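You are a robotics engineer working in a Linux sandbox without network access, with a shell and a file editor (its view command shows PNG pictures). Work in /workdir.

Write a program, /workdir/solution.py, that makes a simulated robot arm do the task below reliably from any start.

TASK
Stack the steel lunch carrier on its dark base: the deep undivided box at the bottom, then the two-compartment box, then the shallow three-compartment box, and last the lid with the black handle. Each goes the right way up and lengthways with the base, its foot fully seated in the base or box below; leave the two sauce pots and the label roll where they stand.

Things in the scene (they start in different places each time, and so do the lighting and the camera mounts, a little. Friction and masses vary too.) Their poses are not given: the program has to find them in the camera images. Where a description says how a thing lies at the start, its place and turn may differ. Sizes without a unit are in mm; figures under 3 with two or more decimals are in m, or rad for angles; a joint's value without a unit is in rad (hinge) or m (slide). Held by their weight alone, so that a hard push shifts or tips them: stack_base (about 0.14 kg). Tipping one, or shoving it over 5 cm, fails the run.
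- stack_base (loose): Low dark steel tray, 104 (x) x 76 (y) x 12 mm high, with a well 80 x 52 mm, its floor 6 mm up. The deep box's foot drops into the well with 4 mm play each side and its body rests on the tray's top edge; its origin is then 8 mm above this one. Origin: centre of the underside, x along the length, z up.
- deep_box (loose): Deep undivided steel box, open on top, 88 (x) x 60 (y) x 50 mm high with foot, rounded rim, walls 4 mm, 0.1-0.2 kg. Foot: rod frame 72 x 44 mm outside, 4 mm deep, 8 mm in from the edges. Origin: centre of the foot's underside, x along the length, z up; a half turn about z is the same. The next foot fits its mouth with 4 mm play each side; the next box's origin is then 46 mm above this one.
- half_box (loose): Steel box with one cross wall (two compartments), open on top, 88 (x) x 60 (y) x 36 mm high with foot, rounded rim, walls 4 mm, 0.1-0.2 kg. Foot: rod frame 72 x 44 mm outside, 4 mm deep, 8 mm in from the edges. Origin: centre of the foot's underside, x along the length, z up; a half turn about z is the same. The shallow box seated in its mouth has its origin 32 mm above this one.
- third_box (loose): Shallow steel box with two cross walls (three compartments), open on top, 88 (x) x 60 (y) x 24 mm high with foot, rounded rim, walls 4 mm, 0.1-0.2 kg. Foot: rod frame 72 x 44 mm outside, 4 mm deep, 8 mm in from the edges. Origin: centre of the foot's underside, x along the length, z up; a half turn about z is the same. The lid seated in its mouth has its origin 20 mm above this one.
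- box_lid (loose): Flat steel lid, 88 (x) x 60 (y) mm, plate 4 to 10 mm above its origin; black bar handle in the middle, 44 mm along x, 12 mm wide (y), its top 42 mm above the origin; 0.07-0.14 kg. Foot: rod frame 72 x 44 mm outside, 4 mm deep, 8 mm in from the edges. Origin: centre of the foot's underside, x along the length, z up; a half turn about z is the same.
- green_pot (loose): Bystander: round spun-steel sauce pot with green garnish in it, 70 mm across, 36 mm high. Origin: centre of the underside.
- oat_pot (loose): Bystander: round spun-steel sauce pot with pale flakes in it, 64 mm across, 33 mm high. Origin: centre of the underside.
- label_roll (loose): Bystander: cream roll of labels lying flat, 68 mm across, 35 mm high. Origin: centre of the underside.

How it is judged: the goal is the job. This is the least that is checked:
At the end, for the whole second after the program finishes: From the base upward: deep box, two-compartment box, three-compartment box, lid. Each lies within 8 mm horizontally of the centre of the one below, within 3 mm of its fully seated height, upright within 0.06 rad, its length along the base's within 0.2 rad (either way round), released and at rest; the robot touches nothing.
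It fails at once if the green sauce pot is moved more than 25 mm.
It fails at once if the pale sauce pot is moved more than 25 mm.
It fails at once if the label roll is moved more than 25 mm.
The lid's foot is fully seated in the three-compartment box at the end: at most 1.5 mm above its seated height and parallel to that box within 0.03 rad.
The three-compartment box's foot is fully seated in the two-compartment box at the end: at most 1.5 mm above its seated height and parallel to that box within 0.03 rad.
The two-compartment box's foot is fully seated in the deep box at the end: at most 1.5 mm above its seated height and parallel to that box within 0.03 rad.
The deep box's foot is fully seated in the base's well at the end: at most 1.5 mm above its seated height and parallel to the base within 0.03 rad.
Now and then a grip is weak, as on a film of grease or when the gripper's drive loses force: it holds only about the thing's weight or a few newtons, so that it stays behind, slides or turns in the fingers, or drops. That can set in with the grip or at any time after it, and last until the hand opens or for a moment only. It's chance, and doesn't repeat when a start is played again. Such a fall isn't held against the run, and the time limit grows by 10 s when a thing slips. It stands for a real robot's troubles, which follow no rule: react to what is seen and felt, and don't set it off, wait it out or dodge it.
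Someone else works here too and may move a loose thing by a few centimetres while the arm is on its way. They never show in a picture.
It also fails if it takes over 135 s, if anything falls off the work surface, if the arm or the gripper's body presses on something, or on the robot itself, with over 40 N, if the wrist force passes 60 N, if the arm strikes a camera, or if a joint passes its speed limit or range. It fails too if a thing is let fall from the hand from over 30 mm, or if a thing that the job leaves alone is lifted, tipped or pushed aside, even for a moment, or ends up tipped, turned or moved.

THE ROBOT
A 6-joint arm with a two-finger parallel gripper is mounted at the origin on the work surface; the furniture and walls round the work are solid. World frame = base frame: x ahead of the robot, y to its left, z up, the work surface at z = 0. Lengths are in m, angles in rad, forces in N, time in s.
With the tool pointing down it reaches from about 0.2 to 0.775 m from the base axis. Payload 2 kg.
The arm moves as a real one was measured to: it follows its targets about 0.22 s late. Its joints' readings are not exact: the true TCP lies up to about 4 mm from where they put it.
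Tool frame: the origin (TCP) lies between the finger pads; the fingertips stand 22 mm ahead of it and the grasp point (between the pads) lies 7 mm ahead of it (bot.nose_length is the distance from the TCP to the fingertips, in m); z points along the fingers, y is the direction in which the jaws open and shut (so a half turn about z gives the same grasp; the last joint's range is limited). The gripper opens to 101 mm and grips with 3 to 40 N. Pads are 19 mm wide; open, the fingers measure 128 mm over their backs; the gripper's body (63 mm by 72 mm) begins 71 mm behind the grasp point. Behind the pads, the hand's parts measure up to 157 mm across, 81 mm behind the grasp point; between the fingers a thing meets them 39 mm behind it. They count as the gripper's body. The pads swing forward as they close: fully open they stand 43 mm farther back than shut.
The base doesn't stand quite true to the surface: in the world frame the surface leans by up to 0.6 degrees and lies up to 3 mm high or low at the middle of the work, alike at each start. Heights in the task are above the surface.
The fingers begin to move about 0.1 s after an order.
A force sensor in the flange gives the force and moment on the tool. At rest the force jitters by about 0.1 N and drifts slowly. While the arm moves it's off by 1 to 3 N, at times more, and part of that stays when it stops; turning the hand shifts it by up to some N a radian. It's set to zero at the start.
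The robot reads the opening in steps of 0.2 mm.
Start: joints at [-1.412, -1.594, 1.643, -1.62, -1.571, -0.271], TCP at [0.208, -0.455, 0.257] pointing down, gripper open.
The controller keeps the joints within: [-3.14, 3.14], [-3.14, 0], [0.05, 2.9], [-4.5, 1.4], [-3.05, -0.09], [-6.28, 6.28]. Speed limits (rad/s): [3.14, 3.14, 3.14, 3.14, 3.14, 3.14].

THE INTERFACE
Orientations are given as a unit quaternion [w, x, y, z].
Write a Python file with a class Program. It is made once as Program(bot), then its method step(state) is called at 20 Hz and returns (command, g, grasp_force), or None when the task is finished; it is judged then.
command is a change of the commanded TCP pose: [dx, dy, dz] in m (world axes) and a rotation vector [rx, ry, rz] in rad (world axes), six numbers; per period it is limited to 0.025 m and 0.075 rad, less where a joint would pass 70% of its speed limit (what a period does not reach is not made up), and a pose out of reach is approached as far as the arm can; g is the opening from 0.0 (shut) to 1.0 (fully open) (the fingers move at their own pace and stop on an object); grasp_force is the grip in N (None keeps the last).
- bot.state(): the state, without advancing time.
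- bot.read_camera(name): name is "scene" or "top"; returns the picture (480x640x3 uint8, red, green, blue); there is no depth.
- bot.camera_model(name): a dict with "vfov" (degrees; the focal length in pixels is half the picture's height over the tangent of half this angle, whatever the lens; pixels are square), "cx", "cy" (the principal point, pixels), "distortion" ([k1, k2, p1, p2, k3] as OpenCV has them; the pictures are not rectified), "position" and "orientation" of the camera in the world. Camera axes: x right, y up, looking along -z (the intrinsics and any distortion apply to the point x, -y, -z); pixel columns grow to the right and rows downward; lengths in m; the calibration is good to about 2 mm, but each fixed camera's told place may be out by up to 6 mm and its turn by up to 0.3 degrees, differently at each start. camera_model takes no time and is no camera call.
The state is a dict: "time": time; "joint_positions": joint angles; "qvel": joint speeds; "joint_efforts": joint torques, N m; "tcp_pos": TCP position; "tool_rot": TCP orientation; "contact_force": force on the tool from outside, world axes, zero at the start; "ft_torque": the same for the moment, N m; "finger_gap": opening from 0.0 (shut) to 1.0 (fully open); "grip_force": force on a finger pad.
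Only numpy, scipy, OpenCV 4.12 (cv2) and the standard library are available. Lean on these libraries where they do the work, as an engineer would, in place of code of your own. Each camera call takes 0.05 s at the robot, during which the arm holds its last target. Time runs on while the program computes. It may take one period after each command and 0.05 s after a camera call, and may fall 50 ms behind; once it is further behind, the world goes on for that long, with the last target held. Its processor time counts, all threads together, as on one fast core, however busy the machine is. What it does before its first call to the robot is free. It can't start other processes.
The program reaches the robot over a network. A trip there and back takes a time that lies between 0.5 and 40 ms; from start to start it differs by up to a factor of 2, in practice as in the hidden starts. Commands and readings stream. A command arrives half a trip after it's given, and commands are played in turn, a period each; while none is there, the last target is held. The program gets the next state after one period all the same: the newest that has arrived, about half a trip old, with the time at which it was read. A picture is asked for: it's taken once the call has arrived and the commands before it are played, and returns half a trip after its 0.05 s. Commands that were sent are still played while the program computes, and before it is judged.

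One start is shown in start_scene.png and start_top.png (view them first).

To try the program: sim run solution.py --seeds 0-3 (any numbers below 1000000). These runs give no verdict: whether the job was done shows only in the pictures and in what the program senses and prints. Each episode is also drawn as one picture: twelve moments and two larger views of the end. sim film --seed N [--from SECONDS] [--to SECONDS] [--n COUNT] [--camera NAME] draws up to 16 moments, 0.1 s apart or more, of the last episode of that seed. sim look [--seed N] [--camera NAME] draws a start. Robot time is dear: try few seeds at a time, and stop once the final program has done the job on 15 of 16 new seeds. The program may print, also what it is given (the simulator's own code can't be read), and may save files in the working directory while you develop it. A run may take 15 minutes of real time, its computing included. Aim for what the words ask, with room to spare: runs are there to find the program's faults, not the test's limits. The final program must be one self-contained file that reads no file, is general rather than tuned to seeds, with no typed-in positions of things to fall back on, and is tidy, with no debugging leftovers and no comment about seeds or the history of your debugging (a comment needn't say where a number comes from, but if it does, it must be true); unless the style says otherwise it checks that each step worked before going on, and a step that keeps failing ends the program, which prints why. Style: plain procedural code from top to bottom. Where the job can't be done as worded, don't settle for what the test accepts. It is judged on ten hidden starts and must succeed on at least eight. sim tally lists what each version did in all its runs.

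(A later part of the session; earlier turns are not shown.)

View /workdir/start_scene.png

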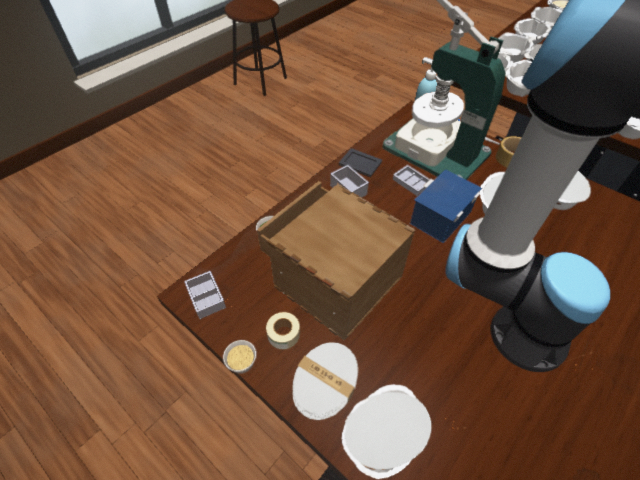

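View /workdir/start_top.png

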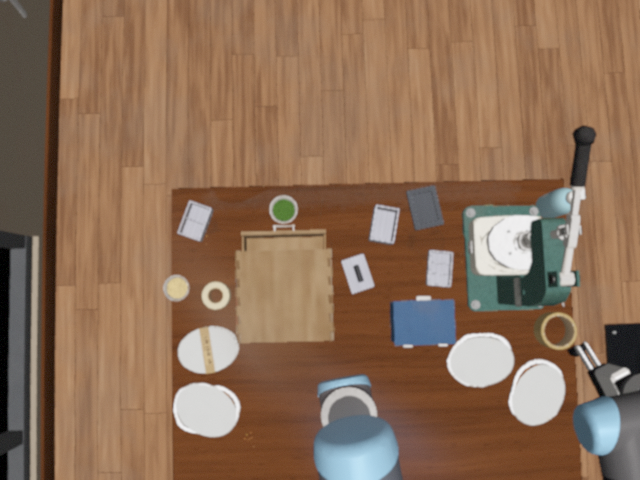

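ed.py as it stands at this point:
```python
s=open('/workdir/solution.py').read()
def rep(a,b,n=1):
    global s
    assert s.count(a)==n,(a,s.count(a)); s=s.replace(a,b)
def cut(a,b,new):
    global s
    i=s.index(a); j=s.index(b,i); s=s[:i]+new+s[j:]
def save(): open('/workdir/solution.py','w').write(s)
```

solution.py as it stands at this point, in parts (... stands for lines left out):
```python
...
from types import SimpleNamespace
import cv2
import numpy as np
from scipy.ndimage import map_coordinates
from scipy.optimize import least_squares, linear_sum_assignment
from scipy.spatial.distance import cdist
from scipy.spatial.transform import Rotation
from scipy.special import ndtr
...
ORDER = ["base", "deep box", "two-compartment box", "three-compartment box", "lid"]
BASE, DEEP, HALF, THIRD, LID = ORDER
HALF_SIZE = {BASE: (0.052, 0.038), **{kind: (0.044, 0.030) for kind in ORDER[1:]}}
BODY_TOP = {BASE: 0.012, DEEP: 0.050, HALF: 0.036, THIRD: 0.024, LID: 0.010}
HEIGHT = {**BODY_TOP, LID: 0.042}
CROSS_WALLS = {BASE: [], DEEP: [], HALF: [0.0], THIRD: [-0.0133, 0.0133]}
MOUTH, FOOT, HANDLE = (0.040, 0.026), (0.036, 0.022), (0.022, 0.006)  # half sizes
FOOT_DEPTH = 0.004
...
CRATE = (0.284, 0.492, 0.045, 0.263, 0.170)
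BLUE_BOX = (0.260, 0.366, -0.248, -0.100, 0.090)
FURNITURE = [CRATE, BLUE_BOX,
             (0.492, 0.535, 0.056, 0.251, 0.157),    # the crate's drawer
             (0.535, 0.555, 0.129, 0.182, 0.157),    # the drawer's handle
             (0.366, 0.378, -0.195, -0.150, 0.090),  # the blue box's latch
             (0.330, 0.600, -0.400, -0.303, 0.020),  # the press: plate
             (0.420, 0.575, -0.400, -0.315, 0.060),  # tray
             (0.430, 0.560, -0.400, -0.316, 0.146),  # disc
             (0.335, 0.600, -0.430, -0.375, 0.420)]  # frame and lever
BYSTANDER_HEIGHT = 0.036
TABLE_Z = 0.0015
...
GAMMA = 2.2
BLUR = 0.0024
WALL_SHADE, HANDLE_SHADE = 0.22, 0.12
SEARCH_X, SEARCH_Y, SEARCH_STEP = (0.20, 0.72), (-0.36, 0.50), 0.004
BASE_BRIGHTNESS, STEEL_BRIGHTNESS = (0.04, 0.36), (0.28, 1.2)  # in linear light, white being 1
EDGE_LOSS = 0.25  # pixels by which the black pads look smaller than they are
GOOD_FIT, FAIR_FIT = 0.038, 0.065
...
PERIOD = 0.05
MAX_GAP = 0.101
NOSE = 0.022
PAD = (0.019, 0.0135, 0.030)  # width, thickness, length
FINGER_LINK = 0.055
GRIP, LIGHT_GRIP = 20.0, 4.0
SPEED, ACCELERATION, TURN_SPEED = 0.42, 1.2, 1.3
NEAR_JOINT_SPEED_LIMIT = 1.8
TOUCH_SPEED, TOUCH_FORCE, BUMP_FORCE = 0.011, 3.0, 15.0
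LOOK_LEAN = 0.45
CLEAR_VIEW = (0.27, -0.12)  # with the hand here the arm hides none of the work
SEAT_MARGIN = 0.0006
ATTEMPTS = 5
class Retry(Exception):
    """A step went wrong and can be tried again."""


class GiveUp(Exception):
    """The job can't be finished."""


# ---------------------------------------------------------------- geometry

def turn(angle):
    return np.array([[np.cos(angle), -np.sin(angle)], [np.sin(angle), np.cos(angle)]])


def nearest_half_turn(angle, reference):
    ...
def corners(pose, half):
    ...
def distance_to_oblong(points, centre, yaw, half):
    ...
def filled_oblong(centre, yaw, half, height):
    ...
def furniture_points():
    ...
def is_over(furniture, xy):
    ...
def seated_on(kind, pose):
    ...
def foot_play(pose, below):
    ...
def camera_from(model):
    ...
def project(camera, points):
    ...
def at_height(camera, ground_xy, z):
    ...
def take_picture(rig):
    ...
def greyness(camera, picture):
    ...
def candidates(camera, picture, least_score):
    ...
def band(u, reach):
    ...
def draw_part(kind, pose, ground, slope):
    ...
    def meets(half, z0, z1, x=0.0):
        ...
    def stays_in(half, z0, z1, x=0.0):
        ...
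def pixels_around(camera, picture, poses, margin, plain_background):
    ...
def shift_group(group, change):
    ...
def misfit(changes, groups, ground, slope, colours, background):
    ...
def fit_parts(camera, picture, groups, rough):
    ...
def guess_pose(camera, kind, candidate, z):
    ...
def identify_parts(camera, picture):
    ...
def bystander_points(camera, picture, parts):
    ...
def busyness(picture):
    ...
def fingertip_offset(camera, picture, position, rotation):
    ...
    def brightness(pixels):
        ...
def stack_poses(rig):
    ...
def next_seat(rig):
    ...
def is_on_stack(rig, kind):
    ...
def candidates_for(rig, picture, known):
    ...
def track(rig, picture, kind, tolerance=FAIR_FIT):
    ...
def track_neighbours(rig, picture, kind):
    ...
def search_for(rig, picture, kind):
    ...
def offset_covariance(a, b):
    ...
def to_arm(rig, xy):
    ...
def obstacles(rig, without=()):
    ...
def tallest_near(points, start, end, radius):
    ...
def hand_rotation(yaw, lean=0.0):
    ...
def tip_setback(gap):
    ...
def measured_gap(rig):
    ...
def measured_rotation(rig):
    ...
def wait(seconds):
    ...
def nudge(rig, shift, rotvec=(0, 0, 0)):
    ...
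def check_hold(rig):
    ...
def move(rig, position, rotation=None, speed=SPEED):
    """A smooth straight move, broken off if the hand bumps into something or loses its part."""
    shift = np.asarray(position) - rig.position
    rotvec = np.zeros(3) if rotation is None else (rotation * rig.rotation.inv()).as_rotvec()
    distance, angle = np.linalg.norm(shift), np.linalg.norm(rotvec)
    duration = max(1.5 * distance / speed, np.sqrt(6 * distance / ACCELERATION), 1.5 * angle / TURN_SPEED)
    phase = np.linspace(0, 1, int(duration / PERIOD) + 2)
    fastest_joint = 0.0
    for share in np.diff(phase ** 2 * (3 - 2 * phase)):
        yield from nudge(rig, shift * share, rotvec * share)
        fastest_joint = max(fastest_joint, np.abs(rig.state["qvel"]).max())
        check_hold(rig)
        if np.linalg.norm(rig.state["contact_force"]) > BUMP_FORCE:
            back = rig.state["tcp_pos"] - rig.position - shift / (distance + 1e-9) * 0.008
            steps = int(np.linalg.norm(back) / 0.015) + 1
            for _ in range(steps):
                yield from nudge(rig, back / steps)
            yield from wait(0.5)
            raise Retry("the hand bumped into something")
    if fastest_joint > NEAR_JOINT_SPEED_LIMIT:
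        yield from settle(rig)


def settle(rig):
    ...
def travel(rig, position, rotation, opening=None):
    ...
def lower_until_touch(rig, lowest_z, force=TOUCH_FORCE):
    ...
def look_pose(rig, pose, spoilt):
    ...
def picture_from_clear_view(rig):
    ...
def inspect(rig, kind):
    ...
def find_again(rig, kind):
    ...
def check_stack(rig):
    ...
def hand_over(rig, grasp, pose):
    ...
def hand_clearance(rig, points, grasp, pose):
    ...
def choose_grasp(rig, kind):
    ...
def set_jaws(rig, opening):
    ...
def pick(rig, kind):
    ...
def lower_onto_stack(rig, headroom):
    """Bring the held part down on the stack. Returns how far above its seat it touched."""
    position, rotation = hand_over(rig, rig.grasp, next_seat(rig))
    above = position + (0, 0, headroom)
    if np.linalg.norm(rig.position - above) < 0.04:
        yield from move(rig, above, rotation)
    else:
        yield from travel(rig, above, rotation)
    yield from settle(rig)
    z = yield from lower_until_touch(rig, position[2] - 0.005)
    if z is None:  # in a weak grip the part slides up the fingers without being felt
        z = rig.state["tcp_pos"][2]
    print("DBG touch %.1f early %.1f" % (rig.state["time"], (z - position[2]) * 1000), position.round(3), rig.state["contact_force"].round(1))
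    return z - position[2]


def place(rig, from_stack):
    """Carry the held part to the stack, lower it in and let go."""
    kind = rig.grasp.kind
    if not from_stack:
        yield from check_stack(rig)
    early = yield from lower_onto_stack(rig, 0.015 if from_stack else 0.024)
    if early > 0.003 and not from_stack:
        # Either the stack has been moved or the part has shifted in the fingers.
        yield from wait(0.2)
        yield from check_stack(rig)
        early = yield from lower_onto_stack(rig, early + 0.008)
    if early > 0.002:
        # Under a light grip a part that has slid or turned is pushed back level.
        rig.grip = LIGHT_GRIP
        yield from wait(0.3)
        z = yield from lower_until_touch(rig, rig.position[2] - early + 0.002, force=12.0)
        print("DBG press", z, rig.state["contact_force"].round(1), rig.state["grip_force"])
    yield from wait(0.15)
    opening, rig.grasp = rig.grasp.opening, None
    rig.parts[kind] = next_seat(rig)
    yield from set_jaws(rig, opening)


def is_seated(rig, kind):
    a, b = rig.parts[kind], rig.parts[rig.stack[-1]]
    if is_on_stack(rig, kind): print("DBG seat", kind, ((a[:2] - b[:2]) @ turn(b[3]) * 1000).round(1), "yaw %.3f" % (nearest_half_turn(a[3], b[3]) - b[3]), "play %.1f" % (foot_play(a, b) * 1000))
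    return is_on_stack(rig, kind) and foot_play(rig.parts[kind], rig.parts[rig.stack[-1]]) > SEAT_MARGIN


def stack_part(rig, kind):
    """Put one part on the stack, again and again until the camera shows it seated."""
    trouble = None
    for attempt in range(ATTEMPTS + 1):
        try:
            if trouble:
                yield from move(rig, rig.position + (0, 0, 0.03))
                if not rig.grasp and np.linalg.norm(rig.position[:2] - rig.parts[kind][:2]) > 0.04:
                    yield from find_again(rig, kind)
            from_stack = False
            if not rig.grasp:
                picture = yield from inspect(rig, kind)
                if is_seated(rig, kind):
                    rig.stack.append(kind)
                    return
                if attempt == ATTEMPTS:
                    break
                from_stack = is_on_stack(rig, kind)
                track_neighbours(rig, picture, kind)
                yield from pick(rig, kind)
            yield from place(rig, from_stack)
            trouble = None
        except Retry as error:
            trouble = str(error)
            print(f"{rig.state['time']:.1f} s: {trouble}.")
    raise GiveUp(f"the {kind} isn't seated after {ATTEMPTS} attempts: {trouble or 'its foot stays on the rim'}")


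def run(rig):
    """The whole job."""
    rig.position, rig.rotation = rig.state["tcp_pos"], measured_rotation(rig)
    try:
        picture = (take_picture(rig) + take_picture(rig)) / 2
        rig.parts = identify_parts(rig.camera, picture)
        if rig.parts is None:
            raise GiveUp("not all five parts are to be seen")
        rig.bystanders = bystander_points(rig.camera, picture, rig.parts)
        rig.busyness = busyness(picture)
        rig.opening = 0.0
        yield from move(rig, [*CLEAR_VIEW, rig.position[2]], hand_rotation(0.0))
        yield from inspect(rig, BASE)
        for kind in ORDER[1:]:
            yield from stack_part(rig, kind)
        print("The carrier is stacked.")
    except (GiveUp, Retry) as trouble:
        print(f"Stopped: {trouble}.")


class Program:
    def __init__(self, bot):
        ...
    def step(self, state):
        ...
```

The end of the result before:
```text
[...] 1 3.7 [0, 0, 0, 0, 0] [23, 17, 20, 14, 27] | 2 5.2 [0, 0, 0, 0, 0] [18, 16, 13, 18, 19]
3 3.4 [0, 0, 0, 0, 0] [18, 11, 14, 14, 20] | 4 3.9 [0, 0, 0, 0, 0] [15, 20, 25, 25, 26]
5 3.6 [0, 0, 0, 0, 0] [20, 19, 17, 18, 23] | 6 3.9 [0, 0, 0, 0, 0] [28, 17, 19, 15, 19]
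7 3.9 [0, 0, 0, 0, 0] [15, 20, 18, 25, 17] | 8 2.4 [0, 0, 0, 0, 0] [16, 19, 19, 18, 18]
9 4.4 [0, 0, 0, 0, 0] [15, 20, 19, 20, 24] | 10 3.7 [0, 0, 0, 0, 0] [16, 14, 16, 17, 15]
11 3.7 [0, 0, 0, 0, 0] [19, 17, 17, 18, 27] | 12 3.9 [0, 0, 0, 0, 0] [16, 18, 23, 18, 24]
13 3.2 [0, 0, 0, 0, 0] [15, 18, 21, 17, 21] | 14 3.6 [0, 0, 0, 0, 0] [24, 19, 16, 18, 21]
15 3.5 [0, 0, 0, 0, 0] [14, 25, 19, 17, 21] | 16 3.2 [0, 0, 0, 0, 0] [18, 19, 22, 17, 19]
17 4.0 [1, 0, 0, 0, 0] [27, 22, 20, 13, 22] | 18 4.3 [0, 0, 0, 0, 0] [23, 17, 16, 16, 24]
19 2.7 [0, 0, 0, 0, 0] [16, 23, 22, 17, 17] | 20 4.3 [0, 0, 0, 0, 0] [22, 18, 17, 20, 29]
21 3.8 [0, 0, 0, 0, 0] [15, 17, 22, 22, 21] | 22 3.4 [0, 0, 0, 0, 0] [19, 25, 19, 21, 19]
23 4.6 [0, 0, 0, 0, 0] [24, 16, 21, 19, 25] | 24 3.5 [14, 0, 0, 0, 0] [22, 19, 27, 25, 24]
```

```bash
cd /workdir; python3 - <<'E'
from ed import *
rep('''        if np.linalg.norm(rig.state["contact_force"]) > BUMP_FORCE:
            back = rig.state["tcp_pos"] - rig.position - shift / (distance + 1e-9) * 0.008
''','''        force = np.linalg.norm(rig.state["contact_force"])
        if force > BUMP_FORCE and rig.state["contact_force"] @ shift < 0.5 * force * distance:
            back = rig.state["tcp_pos"] - rig.position + 0.006 * rig.state["contact_force"] / force
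''')
cut("def is_seated","def stack_part","")
rep('''                if is_seated(rig, kind):
                    rig.stack.append(kind)
                    return
                if attempt == ATTEMPTS:
                    break
                from_stack = is_on_stack(rig, kind)
''','''                from_stack = is_on_stack(rig, kind)
                if from_stack:
                    play = foot_play(rig.parts[kind], rig.parts[rig.stack[-1]])
                    report(rig, f"the {kind} is on the stack with {play * 1000:.1f} mm to spare round its foot")
                    if play > SEAT_MARGIN:
                        rig.stack.append(kind)
                        return
                if attempt == ATTEMPTS:
                    break
''')
rep('''            print(f"{rig.state['time']:.1f} s: {trouble}.")''','''            report(rig, trouble)''')
rep('''        print("The carrier is stacked.")''','''        report(rig, "the carrier is stacked")''')
rep('''print(f"Stopped: {trouble}.")''','''report(rig, f"stopped, because {trouble}")''')
rep('''# ---------------------------------------------------------------- geometry''','''def report(rig, message):
    print(f"{rig.state['time']:5.1f} s: {message}")


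# ---------------------------------------------------------------- geometry''')
rep('''    print("DBG touch %.1f early %.1f" % (rig.state["time"], (z - position[2]) * 1000), position.round(3), rig.state["contact_force"].round(1))
''','''    report(rig, f"the {rig.grasp.kind} came down {(z - position[2]) * 1000:+.1f} mm from its seated height")
''')
rep("        z = yield from lower_until_touch(rig, rig.position[2] - early","        yield from lower_until_touch(rig, rig.position[2] - early")
import ed
ed.s=''.join(l for l in ed.s.splitlines(True) if 'DBG' not in l)
save()
E
awk 'length>120{print FILENAME": "FNR" "length}' solution.py; cat solution.py | sed -n 1,420p
```

```bash
cd /workdir; sed -n '421,$p' solution.py
```

```text
solution.py: 255 122
solution.py: 288 122
solution.py: 338 121
solution.py: 451 121
solution.py: 560 121
"""Stack the lunch carrier on its base: deep box, two- and three-compartment box, lid.

Parts are found by fitting a drawn model of them to the top camera's picture. Before each grip
and after each release the hand leans back, so that one picture shows the part and the fingertips;
the fingertips give the local offset between camera and arm. A part is lowered until it touches,
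and is gripped and placed again if the picture doesn't show its foot inside the mouth below.

A pose is [x, y, z, yaw] of a part's origin as the camera sees it, z counted from the table.
Functions that take robot time are generators which yield one motion command per period.
"""
from types import SimpleNamespace

import cv2
import numpy as np
from scipy.ndimage import map_coordinates
from scipy.optimize import least_squares, linear_sum_assignment
from scipy.spatial.distance import cdist
from scipy.spatial.transform import Rotation
from scipy.special import ndtr

cv2.setNumThreads(1)

# The parts.
ORDER = ["base", "deep box", "two-compartment box", "three-compartment box", "lid"]
BASE, DEEP, HALF, THIRD, LID = ORDER
HALF_SIZE = {BASE: (0.052, 0.038), **{kind: (0.044, 0.030) for kind in ORDER[1:]}}
BODY_TOP = {BASE: 0.012, DEEP: 0.050, HALF: 0.036, THIRD: 0.024, LID: 0.010}
HEIGHT = {**BODY_TOP, LID: 0.042}
CROSS_WALLS = {BASE: [], DEEP: [], HALF: [0.0], THIRD: [-0.0133, 0.0133]}
MOUTH, FOOT, HANDLE = (0.040, 0.026), (0.036, 0.022), (0.022, 0.006)  # half sizes
FOOT_DEPTH = 0.004

# The fixed furniture, to be kept clear of: x from, x to, y from, y to, height.
CRATE = (0.284, 0.492, 0.045, 0.263, 0.170)
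BLUE_BOX = (0.260, 0.366, -0.248, -0.100, 0.090)
FURNITURE = [CRATE, BLUE_BOX,
             (0.492, 0.535, 0.056, 0.251, 0.157),    # the crate's drawer
             (0.535, 0.555, 0.129, 0.182, 0.157),    # the drawer's handle
             (0.366, 0.378, -0.195, -0.150, 0.090),  # the blue box's latch
             (0.330, 0.600, -0.400, -0.303, 0.020),  # the press: plate
             (0.420, 0.575, -0.400, -0.315, 0.060),  # tray
             (0.430, 0.560, -0.400, -0.316, 0.146),  # disc
             (0.335, 0.600, -0.430, -0.375, 0.420)]  # frame and lever
BYSTANDER_HEIGHT = 0.036
TABLE_Z = 0.0015

# The top camera. Shades are shares of a level steel face's brightness in linear light.
GAMMA = 2.2
BLUR = 0.0024
WALL_SHADE, HANDLE_SHADE = 0.22, 0.12
SEARCH_X, SEARCH_Y, SEARCH_STEP = (0.20, 0.72), (-0.36, 0.50), 0.004
BASE_BRIGHTNESS, STEEL_BRIGHTNESS = (0.04, 0.36), (0.28, 1.2)  # in linear light, white being 1
EDGE_LOSS = 0.25  # pixels by which the black pads look smaller than they are
GOOD_FIT, FAIR_FIT = 0.038, 0.065

# The hand and its motions.
PERIOD = 0.05
MAX_GAP = 0.101
NOSE = 0.022
PAD = (0.019, 0.0135, 0.030)  # width, thickness, length
FINGER_LINK = 0.055
GRIP, LIGHT_GRIP = 20.0, 4.0
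SPEED, ACCELERATION, TURN_SPEED = 0.42, 1.2, 1.3
NEAR_JOINT_SPEED_LIMIT = 1.8
TOUCH_SPEED, TOUCH_FORCE, BUMP_FORCE = 0.011, 3.0, 15.0
LOOK_LEAN = 0.45
CLEAR_VIEW = (0.27, -0.12)  # with the hand here the arm hides none of the work
SEAT_MARGIN = 0.0006
ATTEMPTS = 5


class Retry(Exception):
    """A step went wrong and can be tried again."""


class GiveUp(Exception):
    """The job can't be finished."""


def report(rig, message):
    print(f"{rig.state['time']:5.1f} s: {message}")


# ---------------------------------------------------------------- geometry

def turn(angle):
    return np.array([[np.cos(angle), -np.sin(angle)], [np.sin(angle), np.cos(angle)]])


def nearest_half_turn(angle, reference):
    return reference + (angle - reference + np.pi / 2) % np.pi - np.pi / 2


def corners(pose, half):
    return pose[:2] + (np.array([[1, 1], [1, -1], [-1, -1], [-1, 1]]) * half) @ turn(pose[3]).T


def distance_to_oblong(points, centre, yaw, half):
    """Signed distance in the plane, negative inside."""
    beyond = np.abs((points - centre) @ turn(yaw)) - half
    return np.linalg.norm(np.maximum(beyond, 0), axis=-1) + np.minimum(beyond.max(-1), 0)


def filled_oblong(centre, yaw, half, height):
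    """Points (x, y, height) that cover an oblong."""
    axes = [np.linspace(-h, h, int(h / 0.003) + 2) for h in half]
    xy = centre + np.stack(np.meshgrid(*axes), -1).reshape(-1, 2) @ turn(yaw).T
    return np.c_[xy, np.full(len(xy), height)]


def furniture_points():
    return np.vstack([filled_oblong(((x0 + x1) / 2, (y0 + y1) / 2), 0.0, ((x1 - x0) / 2, (y1 - y0) / 2), height)
                      for x0, x1, y0, y1, height in FURNITURE])


def is_over(furniture, xy):
    return furniture[0] < xy[0] < furniture[1] and furniture[2] < xy[1] < furniture[3]


def seated_on(kind, pose):
    """The pose of a part that is seated in the middle of this one."""
    return pose + (0, 0, BODY_TOP[kind] - FOOT_DEPTH, 0)


def foot_play(pose, below):
    """The least gap between a part's foot and the mouth below it; negative if it's on the rim."""
    return -distance_to_oblong(corners(pose, FOOT), below[:2], below[3], MOUTH).max()


# ---------------------------------------------------------------- the top camera

def camera_from(model):
    """The camera in OpenCV's convention, with each pixel's line of sight and a grid on the table."""
    focal = 240 / np.tan(np.radians(model["vfov"]) / 2)
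    to_world = Rotation.from_quat(model["orientation"], scalar_first=True) * Rotation.from_euler("x", np.pi)
    camera = SimpleNamespace(matrix=np.array([[focal, 0, model["cx"]], [0, focal, model["cy"]], [0, 0, 1]]),
                             distortion=np.array(model["distortion"], float),
                             position=np.array(model["position"], float) - (0, 0, TABLE_Z),
                             rvec=to_world.inv().as_rotvec())
    camera.tvec = -to_world.inv().apply(camera.position)
    pixels = np.mgrid[:640, :480].T.reshape(-1, 1, 2).astype(float)
    ideal = cv2.undistortPoints(pixels, camera.matrix, camera.distortion)[:, 0]
    rays = to_world.apply(np.c_[ideal, np.ones(len(ideal))])
    camera.slope = (rays[:, :2] / rays[:, 2:]).reshape(480, 640, 2)
    camera.ground = camera.position[:2] - camera.slope * camera.position[2]
    camera.grid = np.stack(np.meshgrid(np.arange(*SEARCH_X, SEARCH_STEP), np.arange(*SEARCH_Y, SEARCH_STEP),
                                       indexing="ij"), -1)
    camera.grid_pixels = project(camera, np.pad(camera.grid, ((0, 0), (0, 0), (0, 1)))).astype(np.float32)
    return camera


def project(camera, points):
    points = np.asarray(points, float)
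    pixels = cv2.projectPoints(points.reshape(-1, 3), camera.rvec, camera.tvec, camera.matrix, camera.distortion)[0]
    return pixels.reshape(points.shape[:-1] + (2,))


def at_height(camera, ground_xy, z):
    """Where the line of sight to a point on the table passes height z."""
    return ground_xy + (camera.position[:2] - ground_xy) * z / camera.position[2]


def take_picture(rig):
    return rig.bot.read_camera("top").astype(np.float32) / 255


def greyness(camera, picture):
    """Map of the table: 1 where it's grey or white, 0 where it's wood or paint."""
    flat = cv2.remap(picture, camera.grid_pixels, None, cv2.INTER_LINEAR)
    saturation = cv2.cvtColor(flat, cv2.COLOR_RGB2HSV)[..., 1]
    return np.clip((0.34 - saturation) / 0.12, 0, 1)


def candidates(camera, picture, least_score):
    """Rough (ground position, yaw) of each grey oblong of about a part's size."""
    grey = greyness(camera, picture)
    cells = np.moveaxis(np.mgrid[-19:20, -19:20], 0, -1) * SEARCH_STEP
    yaws, scores = np.arange(-np.pi / 2, np.pi / 2, np.pi / 16), []
    for yaw in yaws:
        outside = distance_to_oblong(cells, 0, yaw, HALF_SIZE[DEEP])
        core, margin = outside < 0.003, (outside > 0.008) & (outside < 0.018)
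        scores.append(cv2.filter2D(grey, -1, core / core.sum() - margin / margin.sum()))
    best, best_yaw, found = np.max(scores, 0), yaws[np.argmax(scores, 0)], []
    while best.max() > least_score:
        cell = np.unravel_index(best.argmax(), best.shape)
        found.append((camera.grid[cell], best_yaw[cell]))
        best[np.linalg.norm(camera.grid - camera.grid[cell], axis=-1) < 0.05] = 0
    return found


def band(u, reach):
    """Blurred indicator of |u| < reach."""
    return np.maximum(ndtr((u + reach) / BLUR) - ndtr((u - reach) / BLUR), 0)


def draw_part(kind, pose, ground, slope):
    """For some lines of sight: how much is part, level face and handle, and whether a wall there is an end."""
    origin = (ground + slope * pose[2] - pose[:2]) @ turn(pose[3])
    slope = slope @ turn(pose[3])
    lean = slope.mean(0)

    def meets(half, z0, z1, x=0.0):
        """Lines that are inside an oblong somewhere between two heights."""
        middle = origin + slope * (z0 + z1) / 2 - (x, 0)
        across = np.array([-lean[1], lean[0]]) / (np.hypot(*lean) + 1e-9)
        return np.minimum(band(middle, half + np.abs(lean) * (z1 - z0) / 2).prod(1),
                          band(middle @ across, np.abs(across) @ half + BLUR))

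    def stays_in(half, z0, z1, x=0.0):
        """Lines that are inside an oblong all the way between two heights."""
        return band(origin + slope * (z0 + z1) / 2 - (x, 0), half - np.abs(lean) * (z1 - z0) / 2).prod(1)

    half, top = HALF_SIZE[kind], BODY_TOP[kind]
    cover = meets(half, 0 if kind == BASE else FOOT_DEPTH, top)
    level = stays_in(half, top, top)
    handle = meets(HANDLE, top, HEIGHT[LID]) if kind == LID else 0.0
    if kind != LID:
        floor = 0.006 if kind == BASE else 0.008
        level += stays_in(MOUTH, floor, top) - stays_in(MOUTH, top, top)
        for x in CROSS_WALLS[kind]:
            wall, wall_top = (0.001, 0.023), top - 0.008
            level -= meets(wall, floor, wall_top, x) - stays_in(wall, wall_top, wall_top, x)
    beyond = np.abs(origin + slope * top / 2) - half
    return cover, level, handle, ndtr((beyond[:, 0] - beyond[:, 1]) / BLUR)


def pixels_around(camera, picture, poses, margin, plain_background):
    """Lines of sight, colours and guessed background of the pixels on and just round some parts."""
    outlines = [project(camera, [[*xy, pose[2] + z] for xy in corners(pose, HALF_SIZE[kind])
                                 for z in (0, BODY_TOP[kind])]) for kind, pose in poses.items()]
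    low = np.clip(np.vstack(outlines).min(0) - margin - 4, 0, (600, 440)).astype(int)
    high = (np.vstack(outlines).max(0) + margin + 5).astype(int)
    window = np.s_[low[1]:high[1], low[0]:high[0]]
    patch = picture[window]
    outside = np.ones(patch.shape[:2], np.uint8)
    for outline in outlines:
        cv2.fillConvexPoly(outside, cv2.convexHull(np.round(outline - low).astype(np.int32)), 0)
    used = cv2.distanceTransform(outside, cv2.DIST_L2, 3) <= margin
    if plain_background:
        background = np.median(patch[~used], 0)
    else:
        background = cv2.inpaint(np.uint8(patch * 255 + 0.5), np.uint8(used), 2, cv2.INPAINT_NS)[used] / 255
    return camera.ground[window][used], camera.slope[window][used], patch[used] ** GAMMA, background ** GAMMA


def shift_group(group, change):
    """A group of parts after a shift (mm) and a turn (1/40 rad) about its lowest one."""
    pivot, angle = next(iter(group.values()))[:2], change[2] / 40
    return {kind: np.array([*(pivot + turn(angle) @ (pose[:2] - pivot) + change[:2] / 1000), pose[2], pose[3] + angle])
            for kind, pose in group.items()}


def misfit(changes, groups, ground, slope, colours, background):
    """Picture minus drawing, relative to the parts' brightness, and the best tints of base and steel."""
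    poses = [item for group, change in zip(groups, changes.reshape(-1, 3)) for item in shift_group(group, change).items()]
    covered, dark, steel, ends, sides = np.zeros((5, len(ground)))
    for kind, pose in reversed(poses):
        cover, level, handle, at_end = draw_part(kind, pose, ground, slope)
        level = np.maximum(level - covered, 0)
        walls = np.maximum(cover - covered, 0) - level
        covered = np.maximum(covered, cover)
        if kind == BASE:
            dark += level + WALL_SHADE * walls
        else:
            steel += level + WALL_SHADE * walls - (1 - HANDLE_SHADE) * handle
            ends += walls * at_end
            sides += walls * (1 - at_end)
    basis = np.hstack([np.kron(np.c_[dark, steel], np.eye(3)), np.repeat(np.c_[ends, sides], 3, 0)])
    own = (colours - (1 - covered[:, None]) * background).ravel()
    weights = np.linalg.solve(basis.T @ basis + np.diag([1e-6] * 6 + [15.0] * 2), basis.T @ own)
    sensitivity = (np.repeat(colours.mean(1), 3) + 0.05) ** (1 / GAMMA - 1) / GAMMA
    tints = weights[:6].reshape(2, 3)
    return (own - basis @ weights) * sensitivity / max(tints.max(), 0.01) ** (1 / GAMMA), tints


def fit_parts(camera, picture, groups, rough):
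    """Fit rigid groups of parts ({kind: pose}, lowest first).

    Returns all the poses and the error left, which is 1 if what's there hasn't the colour of the top part."""
    poses = {kind: pose for group in groups for kind, pose in group.items()}
    for stage in range(5):
        first = stage == 0
        pixels = pixels_around(camera, picture, poses, 5 if rough and first else 2.5, rough and first)
        held_still = np.zeros(3 * (len(groups) - 1) if first else 0)  # the top group finds its place first
        result = least_squares(lambda changes: misfit(np.r_[held_still, changes], groups, *pixels)[0],
                               np.zeros(3 * len(groups) - held_still.size),
                               loss="soft_l1", f_scale=0.05, x_scale=5.0, ftol=2e-3, max_nfev=10)
        groups = [shift_group(group, change) for group, change in zip(groups, np.r_[held_still, result.x].reshape(-1, 3))]
        poses = {kind: pose for group in groups for kind, pose in group.items()}
        if np.abs(result.x).max() < 1.5 and not (first and (rough or held_still.size)):
            break
    dark, steel = misfit(np.zeros(3 * len(groups)), groups, *pixels)[1]
    tint, (least, most) = (dark, BASE_BRIGHTNESS) if list(poses) == [BASE] else (steel, STEEL_BRIGHTNESS)
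    if not (least < tint.mean() < most and tint.min() > 0.55 * tint.max()):
        return poses, 1.0
    return poses, np.sqrt(2 * result.cost / result.fun.size)


def guess_pose(camera, kind, candidate, z):
    ground_xy, yaw = candidate
    return np.array([*at_height(camera, ground_xy, z + BODY_TOP[kind] / 2), z, yaw])


def identify_parts(camera, picture):
    """Poses of all five parts on the table, or None if one is missing."""
    found = candidates(camera, picture, 0.7)
    if len(found) < len(ORDER):
        return None
    poses, errors = {}, np.ones((len(found), len(ORDER)))
    for row, candidate in enumerate(found):
        for column, kind in enumerate(ORDER):
            guess = {kind: guess_pose(camera, kind, candidate, 0.0)}
            fitted, errors[row, column] = fit_parts(camera, picture, [guess], rough=True)
            poses[row, column] = fitted[kind]
    rows, columns = linear_sum_assignment(errors ** 2)
    if errors[rows, columns].max() > FAIR_FIT:
        return None
    return {ORDER[column]: poses[row, column] for row, column in zip(rows, columns)}


def bystander_points(camera, picture, parts):
    """Points (x, y, height) of the pots, the roll and whatever else is pale and isn't a part."""
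    xy = at_height(camera, camera.grid[greyness(camera, picture) > 0.5], BYSTANDER_HEIGHT / 2)
    for kind, pose in parts.items():
        xy = xy[distance_to_oblong(xy, pose[:2], pose[3], HALF_SIZE[kind]) > 0.014]
    return np.c_[xy, np.full(len(xy), BYSTANDER_HEIGHT)]


def busyness(picture):
    """For each pixel, the strongest edge near it: low where the background is plain."""
    smooth = cv2.GaussianBlur(picture.max(2), (0, 0), 1.0)
    edges = cv2.morphologyEx(smooth, cv2.MORPH_GRADIENT, np.ones((3, 3)))
    return cv2.dilate(edges, cv2.getStructuringElement(cv2.MORPH_ELLIPSE, (17, 17)))


def fingertip_offset(camera, picture, position, rotation):
    """Where the camera sees the shut, leaning fingertips minus where the arm reports them, or None."""
    block = np.array([[x * PAD[0] / 2, y * PAD[1], NOSE - z * PAD[2]] for x in (-1, 1) for y in (-1, 1) for z in (0, 1)])
    block = position - (0, 0, TABLE_Z) + rotation.apply(block)
    hull = cv2.convexHull(project(camera, block).astype(np.float32))[:, 0].astype(float)
    tip = block[::2].mean(0)
    per_metre = (project(camera, tip + np.eye(3)[:2] * 0.001) - project(camera, tip)).T / 0.001
    ahead = per_metre @ rotation.apply([0, 0, 1])[:2]
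    ahead /= np.linalg.norm(ahead)

    # Points and outward normals along the foremost part of the pads' outline.
    points, normals = [], []
    for start, end in zip(hull, np.roll(hull, -1, 0)):
        length = np.linalg.norm(end - start)
        along = (end - start) / length
        for s in np.arange(0.25, length, 0.5):
            points.append(start + s * along)
            normals.append([along[1], -along[0]])
    points, normals = np.array(points), np.array(normals)
    front = points @ ahead > (hull @ ahead).max() - 4.5
    points, normals = points[front], normals[front]

    def brightness(pixels):
        return map_coordinates(picture.max(2) ** GAMMA, [pixels[..., 1], pixels[..., 0]], order=1)

    # Find the shift with black inside the outline and none outside, then refine it on the edges.
    shifts = np.mgrid[-8:8.5:0.5, -8:8.5:0.5].reshape(2, -1).T
    inner, outer = np.minimum(brightness(shifts[:, None] + [[points - 1.5 * normals], [points + 1.5 * normals]]), 0.1)
    contrast = (outer - inner).mean(1)
    if contrast.max() < 0.025:
        return None
    shift = shifts[contrast.argmax()]
    steps = np.linspace(-2.5, 2.5, 21)
    for _ in range(3):
        profiles = brightness(points[:, None] + shift + normals[:, None] * steps[:, None])
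        dark = np.median(profiles[:, 0])
        cover = np.clip((profiles[:, -1:] - profiles) / np.maximum(profiles[:, -1:] - dark, 0.01), 0, 1)
        edges = steps[0] + np.trapezoid(cover, steps) + EDGE_LOSS
        result = least_squares(lambda change: normals @ change - edges, np.zeros(2), loss="soft_l1", f_scale=0.2)
        shift = shift + result.x
    return np.linalg.solve(per_metre, shift) if np.median(np.abs(result.fun)) < 0.22 else None


# ---------------------------------------------------------------- keeping track of the parts

def stack_poses(rig):
    return {kind: rig.parts[kind] for kind in rig.stack}


def next_seat(rig):
    return seated_on(rig.stack[-1], rig.parts[rig.stack[-1]])


def is_on_stack(rig, kind):
    pose, top = rig.parts[kind], rig.parts[rig.stack[-1]]
    return pose[2] > top[2] and np.linalg.norm(pose[:2] - top[:2]) < 0.05


def candidates_for(rig, picture, known):
    """Candidates that are neither bystanders nor one of the known parts."""
    found = []
    for xy, yaw in candidates(rig.camera, picture, 0.45):
        middle = at_height(rig.camera, xy, BYSTANDER_HEIGHT / 2)
        is_bystander = np.sum(np.linalg.norm(rig.bystanders[:, :2] - middle, axis=1) < 0.02) > 30
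        if not is_bystander and all(np.linalg.norm(rig.parts[kind][:2] - middle) > 0.035 for kind in known):
            found.append((xy, yaw))
    return found


def track(rig, picture, kind, tolerance=FAIR_FIT):
    """Update a part, and the stack if it's in or on it, after a shift of some centimetres at most.

    Returns whether it was seen."""
    groups = [stack_poses(rig)] if kind in rig.stack or is_on_stack(rig, kind) else []
    if kind not in rig.stack:
        groups.append({kind: rig.parts[kind]})
    fits = [fit_parts(rig.camera, picture, groups, rough=False)]
    if fits[0][1] > GOOD_FIT:
        pose = rig.parts[kind]
        for candidate in candidates_for(rig, picture, [other for other in ORDER if other not in fits[0][0]]):
            guess = guess_pose(rig.camera, kind, candidate, pose[2])
            if np.linalg.norm(guess[:2] - pose[:2]) < 0.08:
                change = np.r_[(guess[:2] - pose[:2]) * 1000, (nearest_half_turn(guess[3], pose[3]) - pose[3]) * 40]
                moved = [shift_group(group, change) for group in groups]
                fits.append(fit_parts(rig.camera, picture, moved, rough=True))
```

```text
                if len(groups) > 1:
                    fits.append(fit_parts(rig.camera, picture, [groups[0], moved[1]], rough=True))
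    poses, error = min(fits, key=lambda fit: fit[1])
    if error < tolerance:
        rig.parts.update(poses)
    return error < tolerance


def track_neighbours(rig, picture, kind):
    """Update what stands close enough to a part to be in the way of the fingers, as far as it's in view."""
    others = ORDER[len(rig.stack) + 1:] + ([] if is_on_stack(rig, kind) else rig.stack[-1:])
    for other in others:
        if np.linalg.norm(rig.parts[other][:2] - rig.parts[kind][:2]) < 0.16:
            track(rig, picture, other, GOOD_FIT)


def search_for(rig, picture, kind):
    """Look everywhere for a lost part: on the table, the furniture, the stack and the other parts."""
    others = ORDER[len(rig.stack) + 1:]
    in_plain_view = [other for other in others if track(rig, picture, other, GOOD_FIT)]
    piles = [stack_poses(rig)] + [{other: rig.parts[other]} for other in others if other not in in_plain_view]
    fits = []
    for candidate in candidates_for(rig, picture, in_plain_view):
        z = max([box[4] for box in (CRATE, BLUE_BOX) if is_over(box, at_height(rig.camera, candidate[0], box[4]))],
                default=0.0)
        under = []
        for pile in piles:
            name, top = list(pile.items())[-1]
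            if np.linalg.norm(guess_pose(rig.camera, name, candidate, top[2])[:2] - top[:2]) < 0.04:
                under, z = [pile], seated_on(name, top)[2]
        poses, error = fit_parts(rig.camera, picture, under + [{kind: guess_pose(rig.camera, kind, candidate, z)}], True)
        if not under or error < 0.9 * fit_parts(rig.camera, picture, under, rough=False)[1]:
            fits.append((poses, error))
    poses, error = min(fits, key=lambda fit: fit[1], default=({}, np.inf))
    if error > FAIR_FIT:
        raise GiveUp(f"the {kind} isn't to be seen lying the right way up")
    rig.parts.update(poses)


def offset_covariance(a, b):
    """How alike the camera's offsets are at two sets of places: a shift, a slope and a little waviness."""
    squared = cdist(a, b, "sqeuclidean")
    return 0.01 ** 2 + 0.008 ** 2 * a @ b.T + 0.0007 ** 2 * np.exp(-squared / (2 * 0.2 ** 2))


def to_arm(rig, xy):
    """Points as the camera sees them, in the arm's coordinates, by regression on the fingertip sightings."""
    if not rig.sightings:
        return xy
    places, offsets = np.array(rig.sightings).transpose(1, 0, 2)
    weights = np.linalg.solve(offset_covariance(places, places) + 0.0005 ** 2 * np.eye(len(places)), offsets)
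    return xy - (offset_covariance(np.atleast_2d(xy), places) @ weights).reshape(xy.shape)


def obstacles(rig, without=()):
    """Points (x, y, height) on everything that stands in the work area, in the arm's coordinates."""
    seen = np.vstack([rig.bystanders] + [filled_oblong(pose[:2], pose[3], HALF_SIZE[kind], pose[2] + HEIGHT[kind])
                                         for kind, pose in rig.parts.items() if kind not in without])
    return np.vstack([rig.furniture, np.c_[to_arm(rig, seen[:, :2]), seen[:, 2]]])


def tallest_near(points, start, end, radius):
    """Height of the tallest obstacle within radius of a straight way."""
    way = np.subtract(end, start)
    share = np.clip((points[:, :2] - start) @ way / (way @ way + 1e-12), 0, 1)
    near = np.linalg.norm(points[:, :2] - start - share[:, None] * way, axis=1) < radius
    return points[near, 2].max(initial=0.0)


# ---------------------------------------------------------------- moving

def hand_rotation(yaw, lean=0.0):
    return Rotation.from_euler("ZYX", [yaw, -lean, np.pi])


def tip_setback(gap):
    """How much farther back the fingertips stand at this opening than shut."""
    return FINGER_LINK * (0.998 - np.sqrt(1 - (0.059 + gap / 2 / FINGER_LINK) ** 2))


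def measured_gap(rig):
    return rig.state["finger_gap"] * MAX_GAP


def measured_rotation(rig):
    return Rotation.from_quat(rig.state["tool_rot"], scalar_first=True)


def wait(seconds):
    for _ in range(round(seconds / PERIOD)):
        yield np.zeros(6)


def nudge(rig, shift, rotvec=(0, 0, 0)):
    rig.position = rig.position + shift
    rig.rotation = Rotation.from_rotvec(rotvec) * rig.rotation
    yield np.r_[shift, rotvec]


def check_hold(rig):
    if rig.grasp and measured_gap(rig) < rig.grasp.width - 0.005:
        kind, rig.grasp = rig.grasp.kind, None
        raise Retry(f"the {kind} slipped out of the fingers")


def move(rig, position, rotation=None, speed=SPEED):
    """A smooth straight move, broken off if the hand bumps into something or loses its part."""
    shift = np.asarray(position) - rig.position
    rotvec = np.zeros(3) if rotation is None else (rotation * rig.rotation.inv()).as_rotvec()
    distance, angle = np.linalg.norm(shift), np.linalg.norm(rotvec)
    duration = max(1.5 * distance / speed, np.sqrt(6 * distance / ACCELERATION), 1.5 * angle / TURN_SPEED)
    phase = np.linspace(0, 1, int(duration / PERIOD) + 2)
    fastest_joint = 0.0
    for share in np.diff(phase ** 2 * (3 - 2 * phase)):
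        yield from nudge(rig, shift * share, rotvec * share)
        fastest_joint = max(fastest_joint, np.abs(rig.state["qvel"]).max())
        check_hold(rig)
        force = np.linalg.norm(rig.state["contact_force"])
        if force > BUMP_FORCE and rig.state["contact_force"] @ shift < 0.5 * force * distance:
            back = rig.state["tcp_pos"] - rig.position + 0.006 * rig.state["contact_force"] / force
            steps = int(np.linalg.norm(back) / 0.015) + 1
            for _ in range(steps):
                yield from nudge(rig, back / steps)
            yield from wait(0.5)
            raise Retry("the hand bumped into something")
    if fastest_joint > NEAR_JOINT_SPEED_LIMIT:
        yield from settle(rig)


def settle(rig):
    """Wait until the arm stands, and make up whatever its speed limits cut from the last move."""
    for _ in range(3):
        yield from wait(0.25)
        for _ in range(20):
            if np.abs(rig.state["qvel"]).max() < 0.012:
                break
            yield from wait(PERIOD)
        goal, goal_rotation = rig.position, rig.rotation
        rotation = measured_rotation(rig)
        if np.linalg.norm(goal - rig.state["tcp_pos"]) < 0.0015 and (goal_rotation * rotation.inv()).magnitude() < 0.005:
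            return
        rig.position, rig.rotation = rig.state["tcp_pos"], rotation
        yield from move(rig, goal, goal_rotation)


def travel(rig, position, rotation, opening=None):
    """Go up, across above everything on the way, and down. The jaws are set once the hand is up."""
    held = [rig.grasp.kind] if rig.grasp else []
    underside = rig.grasp.tcp_height + 0.035 if rig.grasp else NOSE + 0.022
    tallest = tallest_near(obstacles(rig, held), rig.position[:2], position[:2], 0.08)
    cruise = tallest + underside + TABLE_Z
    if rig.position[2] < cruise:
        yield from move(rig, [*rig.position[:2], cruise])
    if opening is not None:
        rig.opening = opening
    yield from move(rig, [*position[:2], max(cruise, position[2])], rotation)
    if position[2] < cruise:
        yield from wait(0.2)
        yield from move(rig, position)


def lower_until_touch(rig, lowest_z, force=TOUCH_FORCE):
    """Sink slowly. Returns the height at which the hand met resistance, or None if it met none."""
    recent = [rig.state["contact_force"][2]]
    while rig.state["tcp_pos"][2] > lowest_z:
        yield from nudge(rig, [0, 0, -TOUCH_SPEED * PERIOD])
        check_hold(rig)
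        if rig.state["contact_force"][2] - np.median(recent) > force:
            z = rig.state["tcp_pos"][2]
            yield from nudge(rig, [0, 0, z + 0.002 - rig.position[2]])
            yield from nudge(rig, [0, 0, -0.002])
            return z
        recent.append(rig.state["contact_force"][2])
    return None


# ---------------------------------------------------------------- looking

def look_pose(rig, pose, spoilt):
    """A leaning pose behind a part: fingertips low, over a plain background and away from spoilt places."""
    points, best = obstacles(rig), None
    points = points[np.linalg.norm(points[:, :2] - pose[:2], axis=1) < 0.25]
    for back in (0.088, 0.108):
        for side in np.linspace(-0.06, 0.06, 7):
            for yaw in (-0.3, 0.3):
                tip = pose[:2] + (-back, side)
                z = max(tallest_near(points, tip, tip - turn(yaw)[:, 0] * 0.07, 0.058) + 0.025, pose[2] + 0.06, 0.08)
                tip[0] = min(tip[0], at_height(rig.camera, tip, z)[0])
                column, row = project(rig.camera, [*tip, z]).astype(int)
                cost = z + 0.5 * (abs(side) + back) + min(0.4 * rig.busyness[row, column], 0.05)
                cost += 0.1 * sum(np.linalg.norm(tip - place) < 0.025 for place in spoilt)
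                if best is None or cost < best[0]:
                    best = cost, np.array([*tip, z + TABLE_Z]), hand_rotation(yaw, LOOK_LEAN)
    return best[1:]


def picture_from_clear_view(rig):
    height = 0.25 + (rig.grasp.tcp_height if rig.grasp else 0)
    rotation = rig.rotation if rig.grasp else hand_rotation(0.0)
    yield from travel(rig, np.array([*CLEAR_VIEW, height]), rotation)
    yield from wait(0.3)
    return take_picture(rig)


def inspect(rig, kind):
    """Bring the empty hand next to a part and measure both the part and the fingertips there."""
    spoilt = []
    for _ in range(ATTEMPTS + 1):
        expected = rig.parts[kind]
        tip, rotation = look_pose(rig, expected, spoilt)
        yield from travel(rig, tip - rotation.apply([0, 0, NOSE]), rotation, opening=0.0)
        yield from settle(rig)
        picture = take_picture(rig)
        offset = fingertip_offset(rig.camera, picture, rig.state["tcp_pos"], measured_rotation(rig))
        if offset is None:
            spoilt.append(tip[:2])
        else:
            rig.sightings.append((tip[:2], offset))
        if not track(rig, picture, kind):
            yield from find_again(rig, kind)
            continue
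        calibrated = any(np.linalg.norm(place - tip[:2]) < 0.06 + 0.1 * len(spoilt) for place, _ in rig.sightings)
        if calibrated and np.linalg.norm(rig.parts[kind][:2] - expected[:2]) < 0.015:
            return picture
    raise GiveUp(f"no steady view of the {kind} and the fingertips")


def find_again(rig, kind):
    """Take the arm out of the picture and find a lost part, or the stack if kind is its top."""
    picture = yield from picture_from_clear_view(rig)
    if kind in rig.stack:
        if not track(rig, picture, kind):
            raise GiveUp("the stack isn't to be seen")
    elif not track(rig, picture, kind, GOOD_FIT):
        search_for(rig, picture, kind)


def check_stack(rig):
    """With a part in hand, stop short of the stack and see whether it still stands where it did."""
    top = rig.parts[rig.stack[-1]]
    spot = np.array([at_height(rig.camera, top[:2] - (0.065, 0), 0.5)[0] - 0.07, top[1]])
    middle = (CRATE[2] + CRATE[3]) / 2
    if max(top[1], rig.position[1]) > CRATE[2]:
        spot = np.array([np.clip(spot[0], CRATE[0] + 0.06, CRATE[1] - 0.08), middle])
    tallest = tallest_near(obstacles(rig, [rig.grasp.kind]), rig.position[:2], spot, 0.08)
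    height = max(tallest, top[2] + HEIGHT[rig.stack[-1]]) + rig.grasp.tcp_height + 0.035 + TABLE_Z
    yield from travel(rig, np.array([*spot, height]), hand_over(rig, rig.grasp, top)[1])
    yield from wait(0.2)
    if not track(rig, take_picture(rig), rig.stack[-1]):
        yield from find_again(rig, rig.stack[-1])


# ---------------------------------------------------------------- gripping and placing

def hand_over(rig, grasp, pose):
    """The TCP's position and rotation when a part with this pose is held in this grasp."""
    yaw = nearest_half_turn(pose[3] + grasp.yaw, grasp.hand_yaw)
    xy = to_arm(rig, pose[:2]) + turn(yaw)[:, 0] * grasp.shift
    return np.array([*xy, TABLE_Z + pose[2] + grasp.tcp_height]), hand_rotation(yaw)


def hand_clearance(rig, points, grasp, pose):
    """The least sideways gap between the opened hand and the obstacles when it comes down on a part."""
    position, rotation = hand_over(rig, grasp, pose)
    yaw = rotation.as_euler("ZYX")[0]
    points = points[np.linalg.norm(points[:, :2] - position[:2], axis=1) < 0.11]
    tip = position[2] - NOSE + tip_setback(grasp.width)
    clearance = np.inf
    for half, underside in (((PAD[0] / 2, grasp.opening / 2 + PAD[1]), tip - 0.004),  # fingers
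                            ((0.015, grasp.opening / 2 + 0.029), tip + 0.033),        # knuckles
                            ((0.034, 0.038), position[2] + 0.06)):                    # body
        gaps = distance_to_oblong(points[points[:, 2] > underside, :2], position[:2], yaw, half)
        clearance = min(clearance, gaps.min(initial=np.inf))
    return clearance


def choose_grasp(rig, kind):
    """The grasp with room enough at the part and at the stack; best across the middle of the width."""
    pose = rig.parts[kind]
    if kind == LID:
        tip, margins, options = 0.018, [0.012], [(0.0, 2 * HANDLE[1], 0.0)]
    else:
        tip, margins = max(0.010, BODY_TOP[kind] - 0.028), [0.006, 0.004]
        options = [(0.0, 2 * HALF_SIZE[kind][1], shift) for shift in np.linspace(-0.024, 0.024, 7)]
        options += [(np.pi / 2, 2 * HALF_SIZE[kind][0], shift) for shift in (-0.008, 0.0, 0.008)]
    points, best = obstacles(rig, [kind]), None
    for yaw, width, shift in options:
        for margin in margins:
            grasp = SimpleNamespace(kind=kind, yaw=yaw, width=width, shift=shift, opening=width + 2 * margin,
                                    hand_yaw=nearest_half_turn(pose[3] + yaw, 0.0),
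                                    tcp_height=tip + NOSE - tip_setback(width))
            grasp.clearance = min(hand_clearance(rig, points, grasp, at) for at in (pose, next_seat(rig)))
            score = min(grasp.clearance, 0.008) + 0.7 * margin - 0.15 * abs(shift) - (0.003 if yaw else 0)
            if best is None or score > best[0]:
                best = score, grasp
    if best[1].clearance < -0.004:
        raise GiveUp(f"no room for the fingers round the {kind}")
    return best[1]


def set_jaws(rig, opening):
    """Move the fingers and wait until they stand."""
    rig.opening = opening
    yield from wait(0.2)
    for _ in range(20):
        before = measured_gap(rig)
        yield from wait(PERIOD)
        if abs(measured_gap(rig) - before) < 0.0003:
            break


def pick(rig, kind):
    """Grip a part that has just been inspected and lift it off its support."""
    grasp = choose_grasp(rig, kind)
    position, rotation = hand_over(rig, grasp, rig.parts[kind])
    tips_at_top = TABLE_Z + rig.parts[kind][2] + HEIGHT[kind] + NOSE - tip_setback(grasp.opening)
    above = np.array([*position[:2], max(tips_at_top, position[2]) + 0.005])
    rig.grip = GRIP
    yield from travel(rig, above, rotation, opening=grasp.opening)
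    yield from settle(rig)
    slow_down_to = position[2] + 0.003
    if grasp.clearance > 0.003:
        slow_down_to = max(slow_down_to, above[2] - 0.008)
    if (yield from lower_until_touch(rig, slow_down_to)) is not None:
        raise Retry(f"a finger came down on something at the {kind}")
    yield from move(rig, position, speed=0.05)
    yield from wait(0.2)
    yield from set_jaws(rig, max(grasp.width - 0.012, 0))
    if abs(measured_gap(rig) - grasp.width) > 0.004 or rig.state["grip_force"] < GRIP / 2:
        yield from set_jaws(rig, grasp.opening)
        raise Retry(f"no firm grip on the {kind}")
    rig.grasp = grasp
    yield from nudge(rig, [0, 0, 0.001])
    yield from wait(0.15)
    yield from move(rig, position + (0, 0, 0.015), speed=0.06)


def lower_onto_stack(rig, headroom):
    """Bring the held part down on the stack. Returns how far above its seat it touched."""
    position, rotation = hand_over(rig, rig.grasp, next_seat(rig))
    above = position + (0, 0, headroom)
    if np.linalg.norm(rig.position - above) < 0.04:
        yield from move(rig, above, rotation)
    else:
        yield from travel(rig, above, rotation)
    yield from settle(rig)
    z = yield from lower_until_touch(rig, position[2] - 0.005)
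    if z is None:  # in a weak grip the part slides up the fingers without being felt
        z = rig.state["tcp_pos"][2]
    report(rig, f"the {rig.grasp.kind} came down {(z - position[2]) * 1000:+.1f} mm from its seated height")
    return z - position[2]


def place(rig, from_stack):
    """Carry the held part to the stack, lower it in and let go."""
    kind = rig.grasp.kind
    if not from_stack:
        yield from check_stack(rig)
    early = yield from lower_onto_stack(rig, 0.015 if from_stack else 0.024)
    if early > 0.003 and not from_stack:
        # Either the stack has been moved or the part has shifted in the fingers.
        yield from wait(0.2)
        yield from check_stack(rig)
        early = yield from lower_onto_stack(rig, early + 0.008)
    if early > 0.002:
        # Under a light grip a part that has slid or turned is pushed back level.
        rig.grip = LIGHT_GRIP
        yield from wait(0.3)
        yield from lower_until_touch(rig, rig.position[2] - early + 0.002, force=12.0)
    yield from wait(0.15)
    opening, rig.grasp = rig.grasp.opening, None
    rig.parts[kind] = next_seat(rig)
    yield from set_jaws(rig, opening)


def stack_part(rig, kind):
    """Put one part on the stack, again and again until the camera shows it seated."""
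    trouble = None
    for attempt in range(ATTEMPTS + 1):
        try:
            if trouble:
                yield from move(rig, rig.position + (0, 0, 0.03))
                if not rig.grasp and np.linalg.norm(rig.position[:2] - rig.parts[kind][:2]) > 0.04:
                    yield from find_again(rig, kind)
            from_stack = False
            if not rig.grasp:
                picture = yield from inspect(rig, kind)
                from_stack = is_on_stack(rig, kind)
                if from_stack:
                    play = foot_play(rig.parts[kind], rig.parts[rig.stack[-1]])
                    report(rig, f"the {kind} is on the stack with {play * 1000:.1f} mm to spare round its foot")
                    if play > SEAT_MARGIN:
                        rig.stack.append(kind)
                        return
                if attempt == ATTEMPTS:
                    break
                track_neighbours(rig, picture, kind)
                yield from pick(rig, kind)
            yield from place(rig, from_stack)
            trouble = None
        except Retry as error:
            trouble = str(error)
            report(rig, trouble)
    raise GiveUp(f"the {kind} isn't seated after {ATTEMPTS} attempts: {trouble or 'its foot stays on the rim'}")


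def run(rig):
    """The whole job."""
    rig.position, rig.rotation = rig.state["tcp_pos"], measured_rotation(rig)
    try:
        picture = (take_picture(rig) + take_picture(rig)) / 2
        rig.parts = identify_parts(rig.camera, picture)
        if rig.parts is None:
            raise GiveUp("not all five parts are to be seen")
        rig.bystanders = bystander_points(rig.camera, picture, rig.parts)
        rig.busyness = busyness(picture)
        rig.opening = 0.0
        yield from move(rig, [*CLEAR_VIEW, rig.position[2]], hand_rotation(0.0))
        yield from inspect(rig, BASE)
        for kind in ORDER[1:]:
            yield from stack_part(rig, kind)
        report(rig, "the carrier is stacked")
    except (GiveUp, Retry) as trouble:
        report(rig, f"stopped, because {trouble}")


class Program:
    def __init__(self, bot):
        self.rig = SimpleNamespace(bot=bot, camera=camera_from(bot.camera_model("top")), state=None,
                                   position=None, rotation=None, opening=MAX_GAP, grip=GRIP, grasp=None,
                                   parts=None, stack=[BASE], sightings=[], busyness=None,
                                   furniture=furniture_points(), bystanders=None)
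        self.commands = run(self.rig)

    def step(self, state):
        self.rig.state = state
        command = next(self.commands, None)
        if command is None:
            return None
        return command, min(self.rig.opening / MAX_GAP, 1.0), self.rig.grip
```

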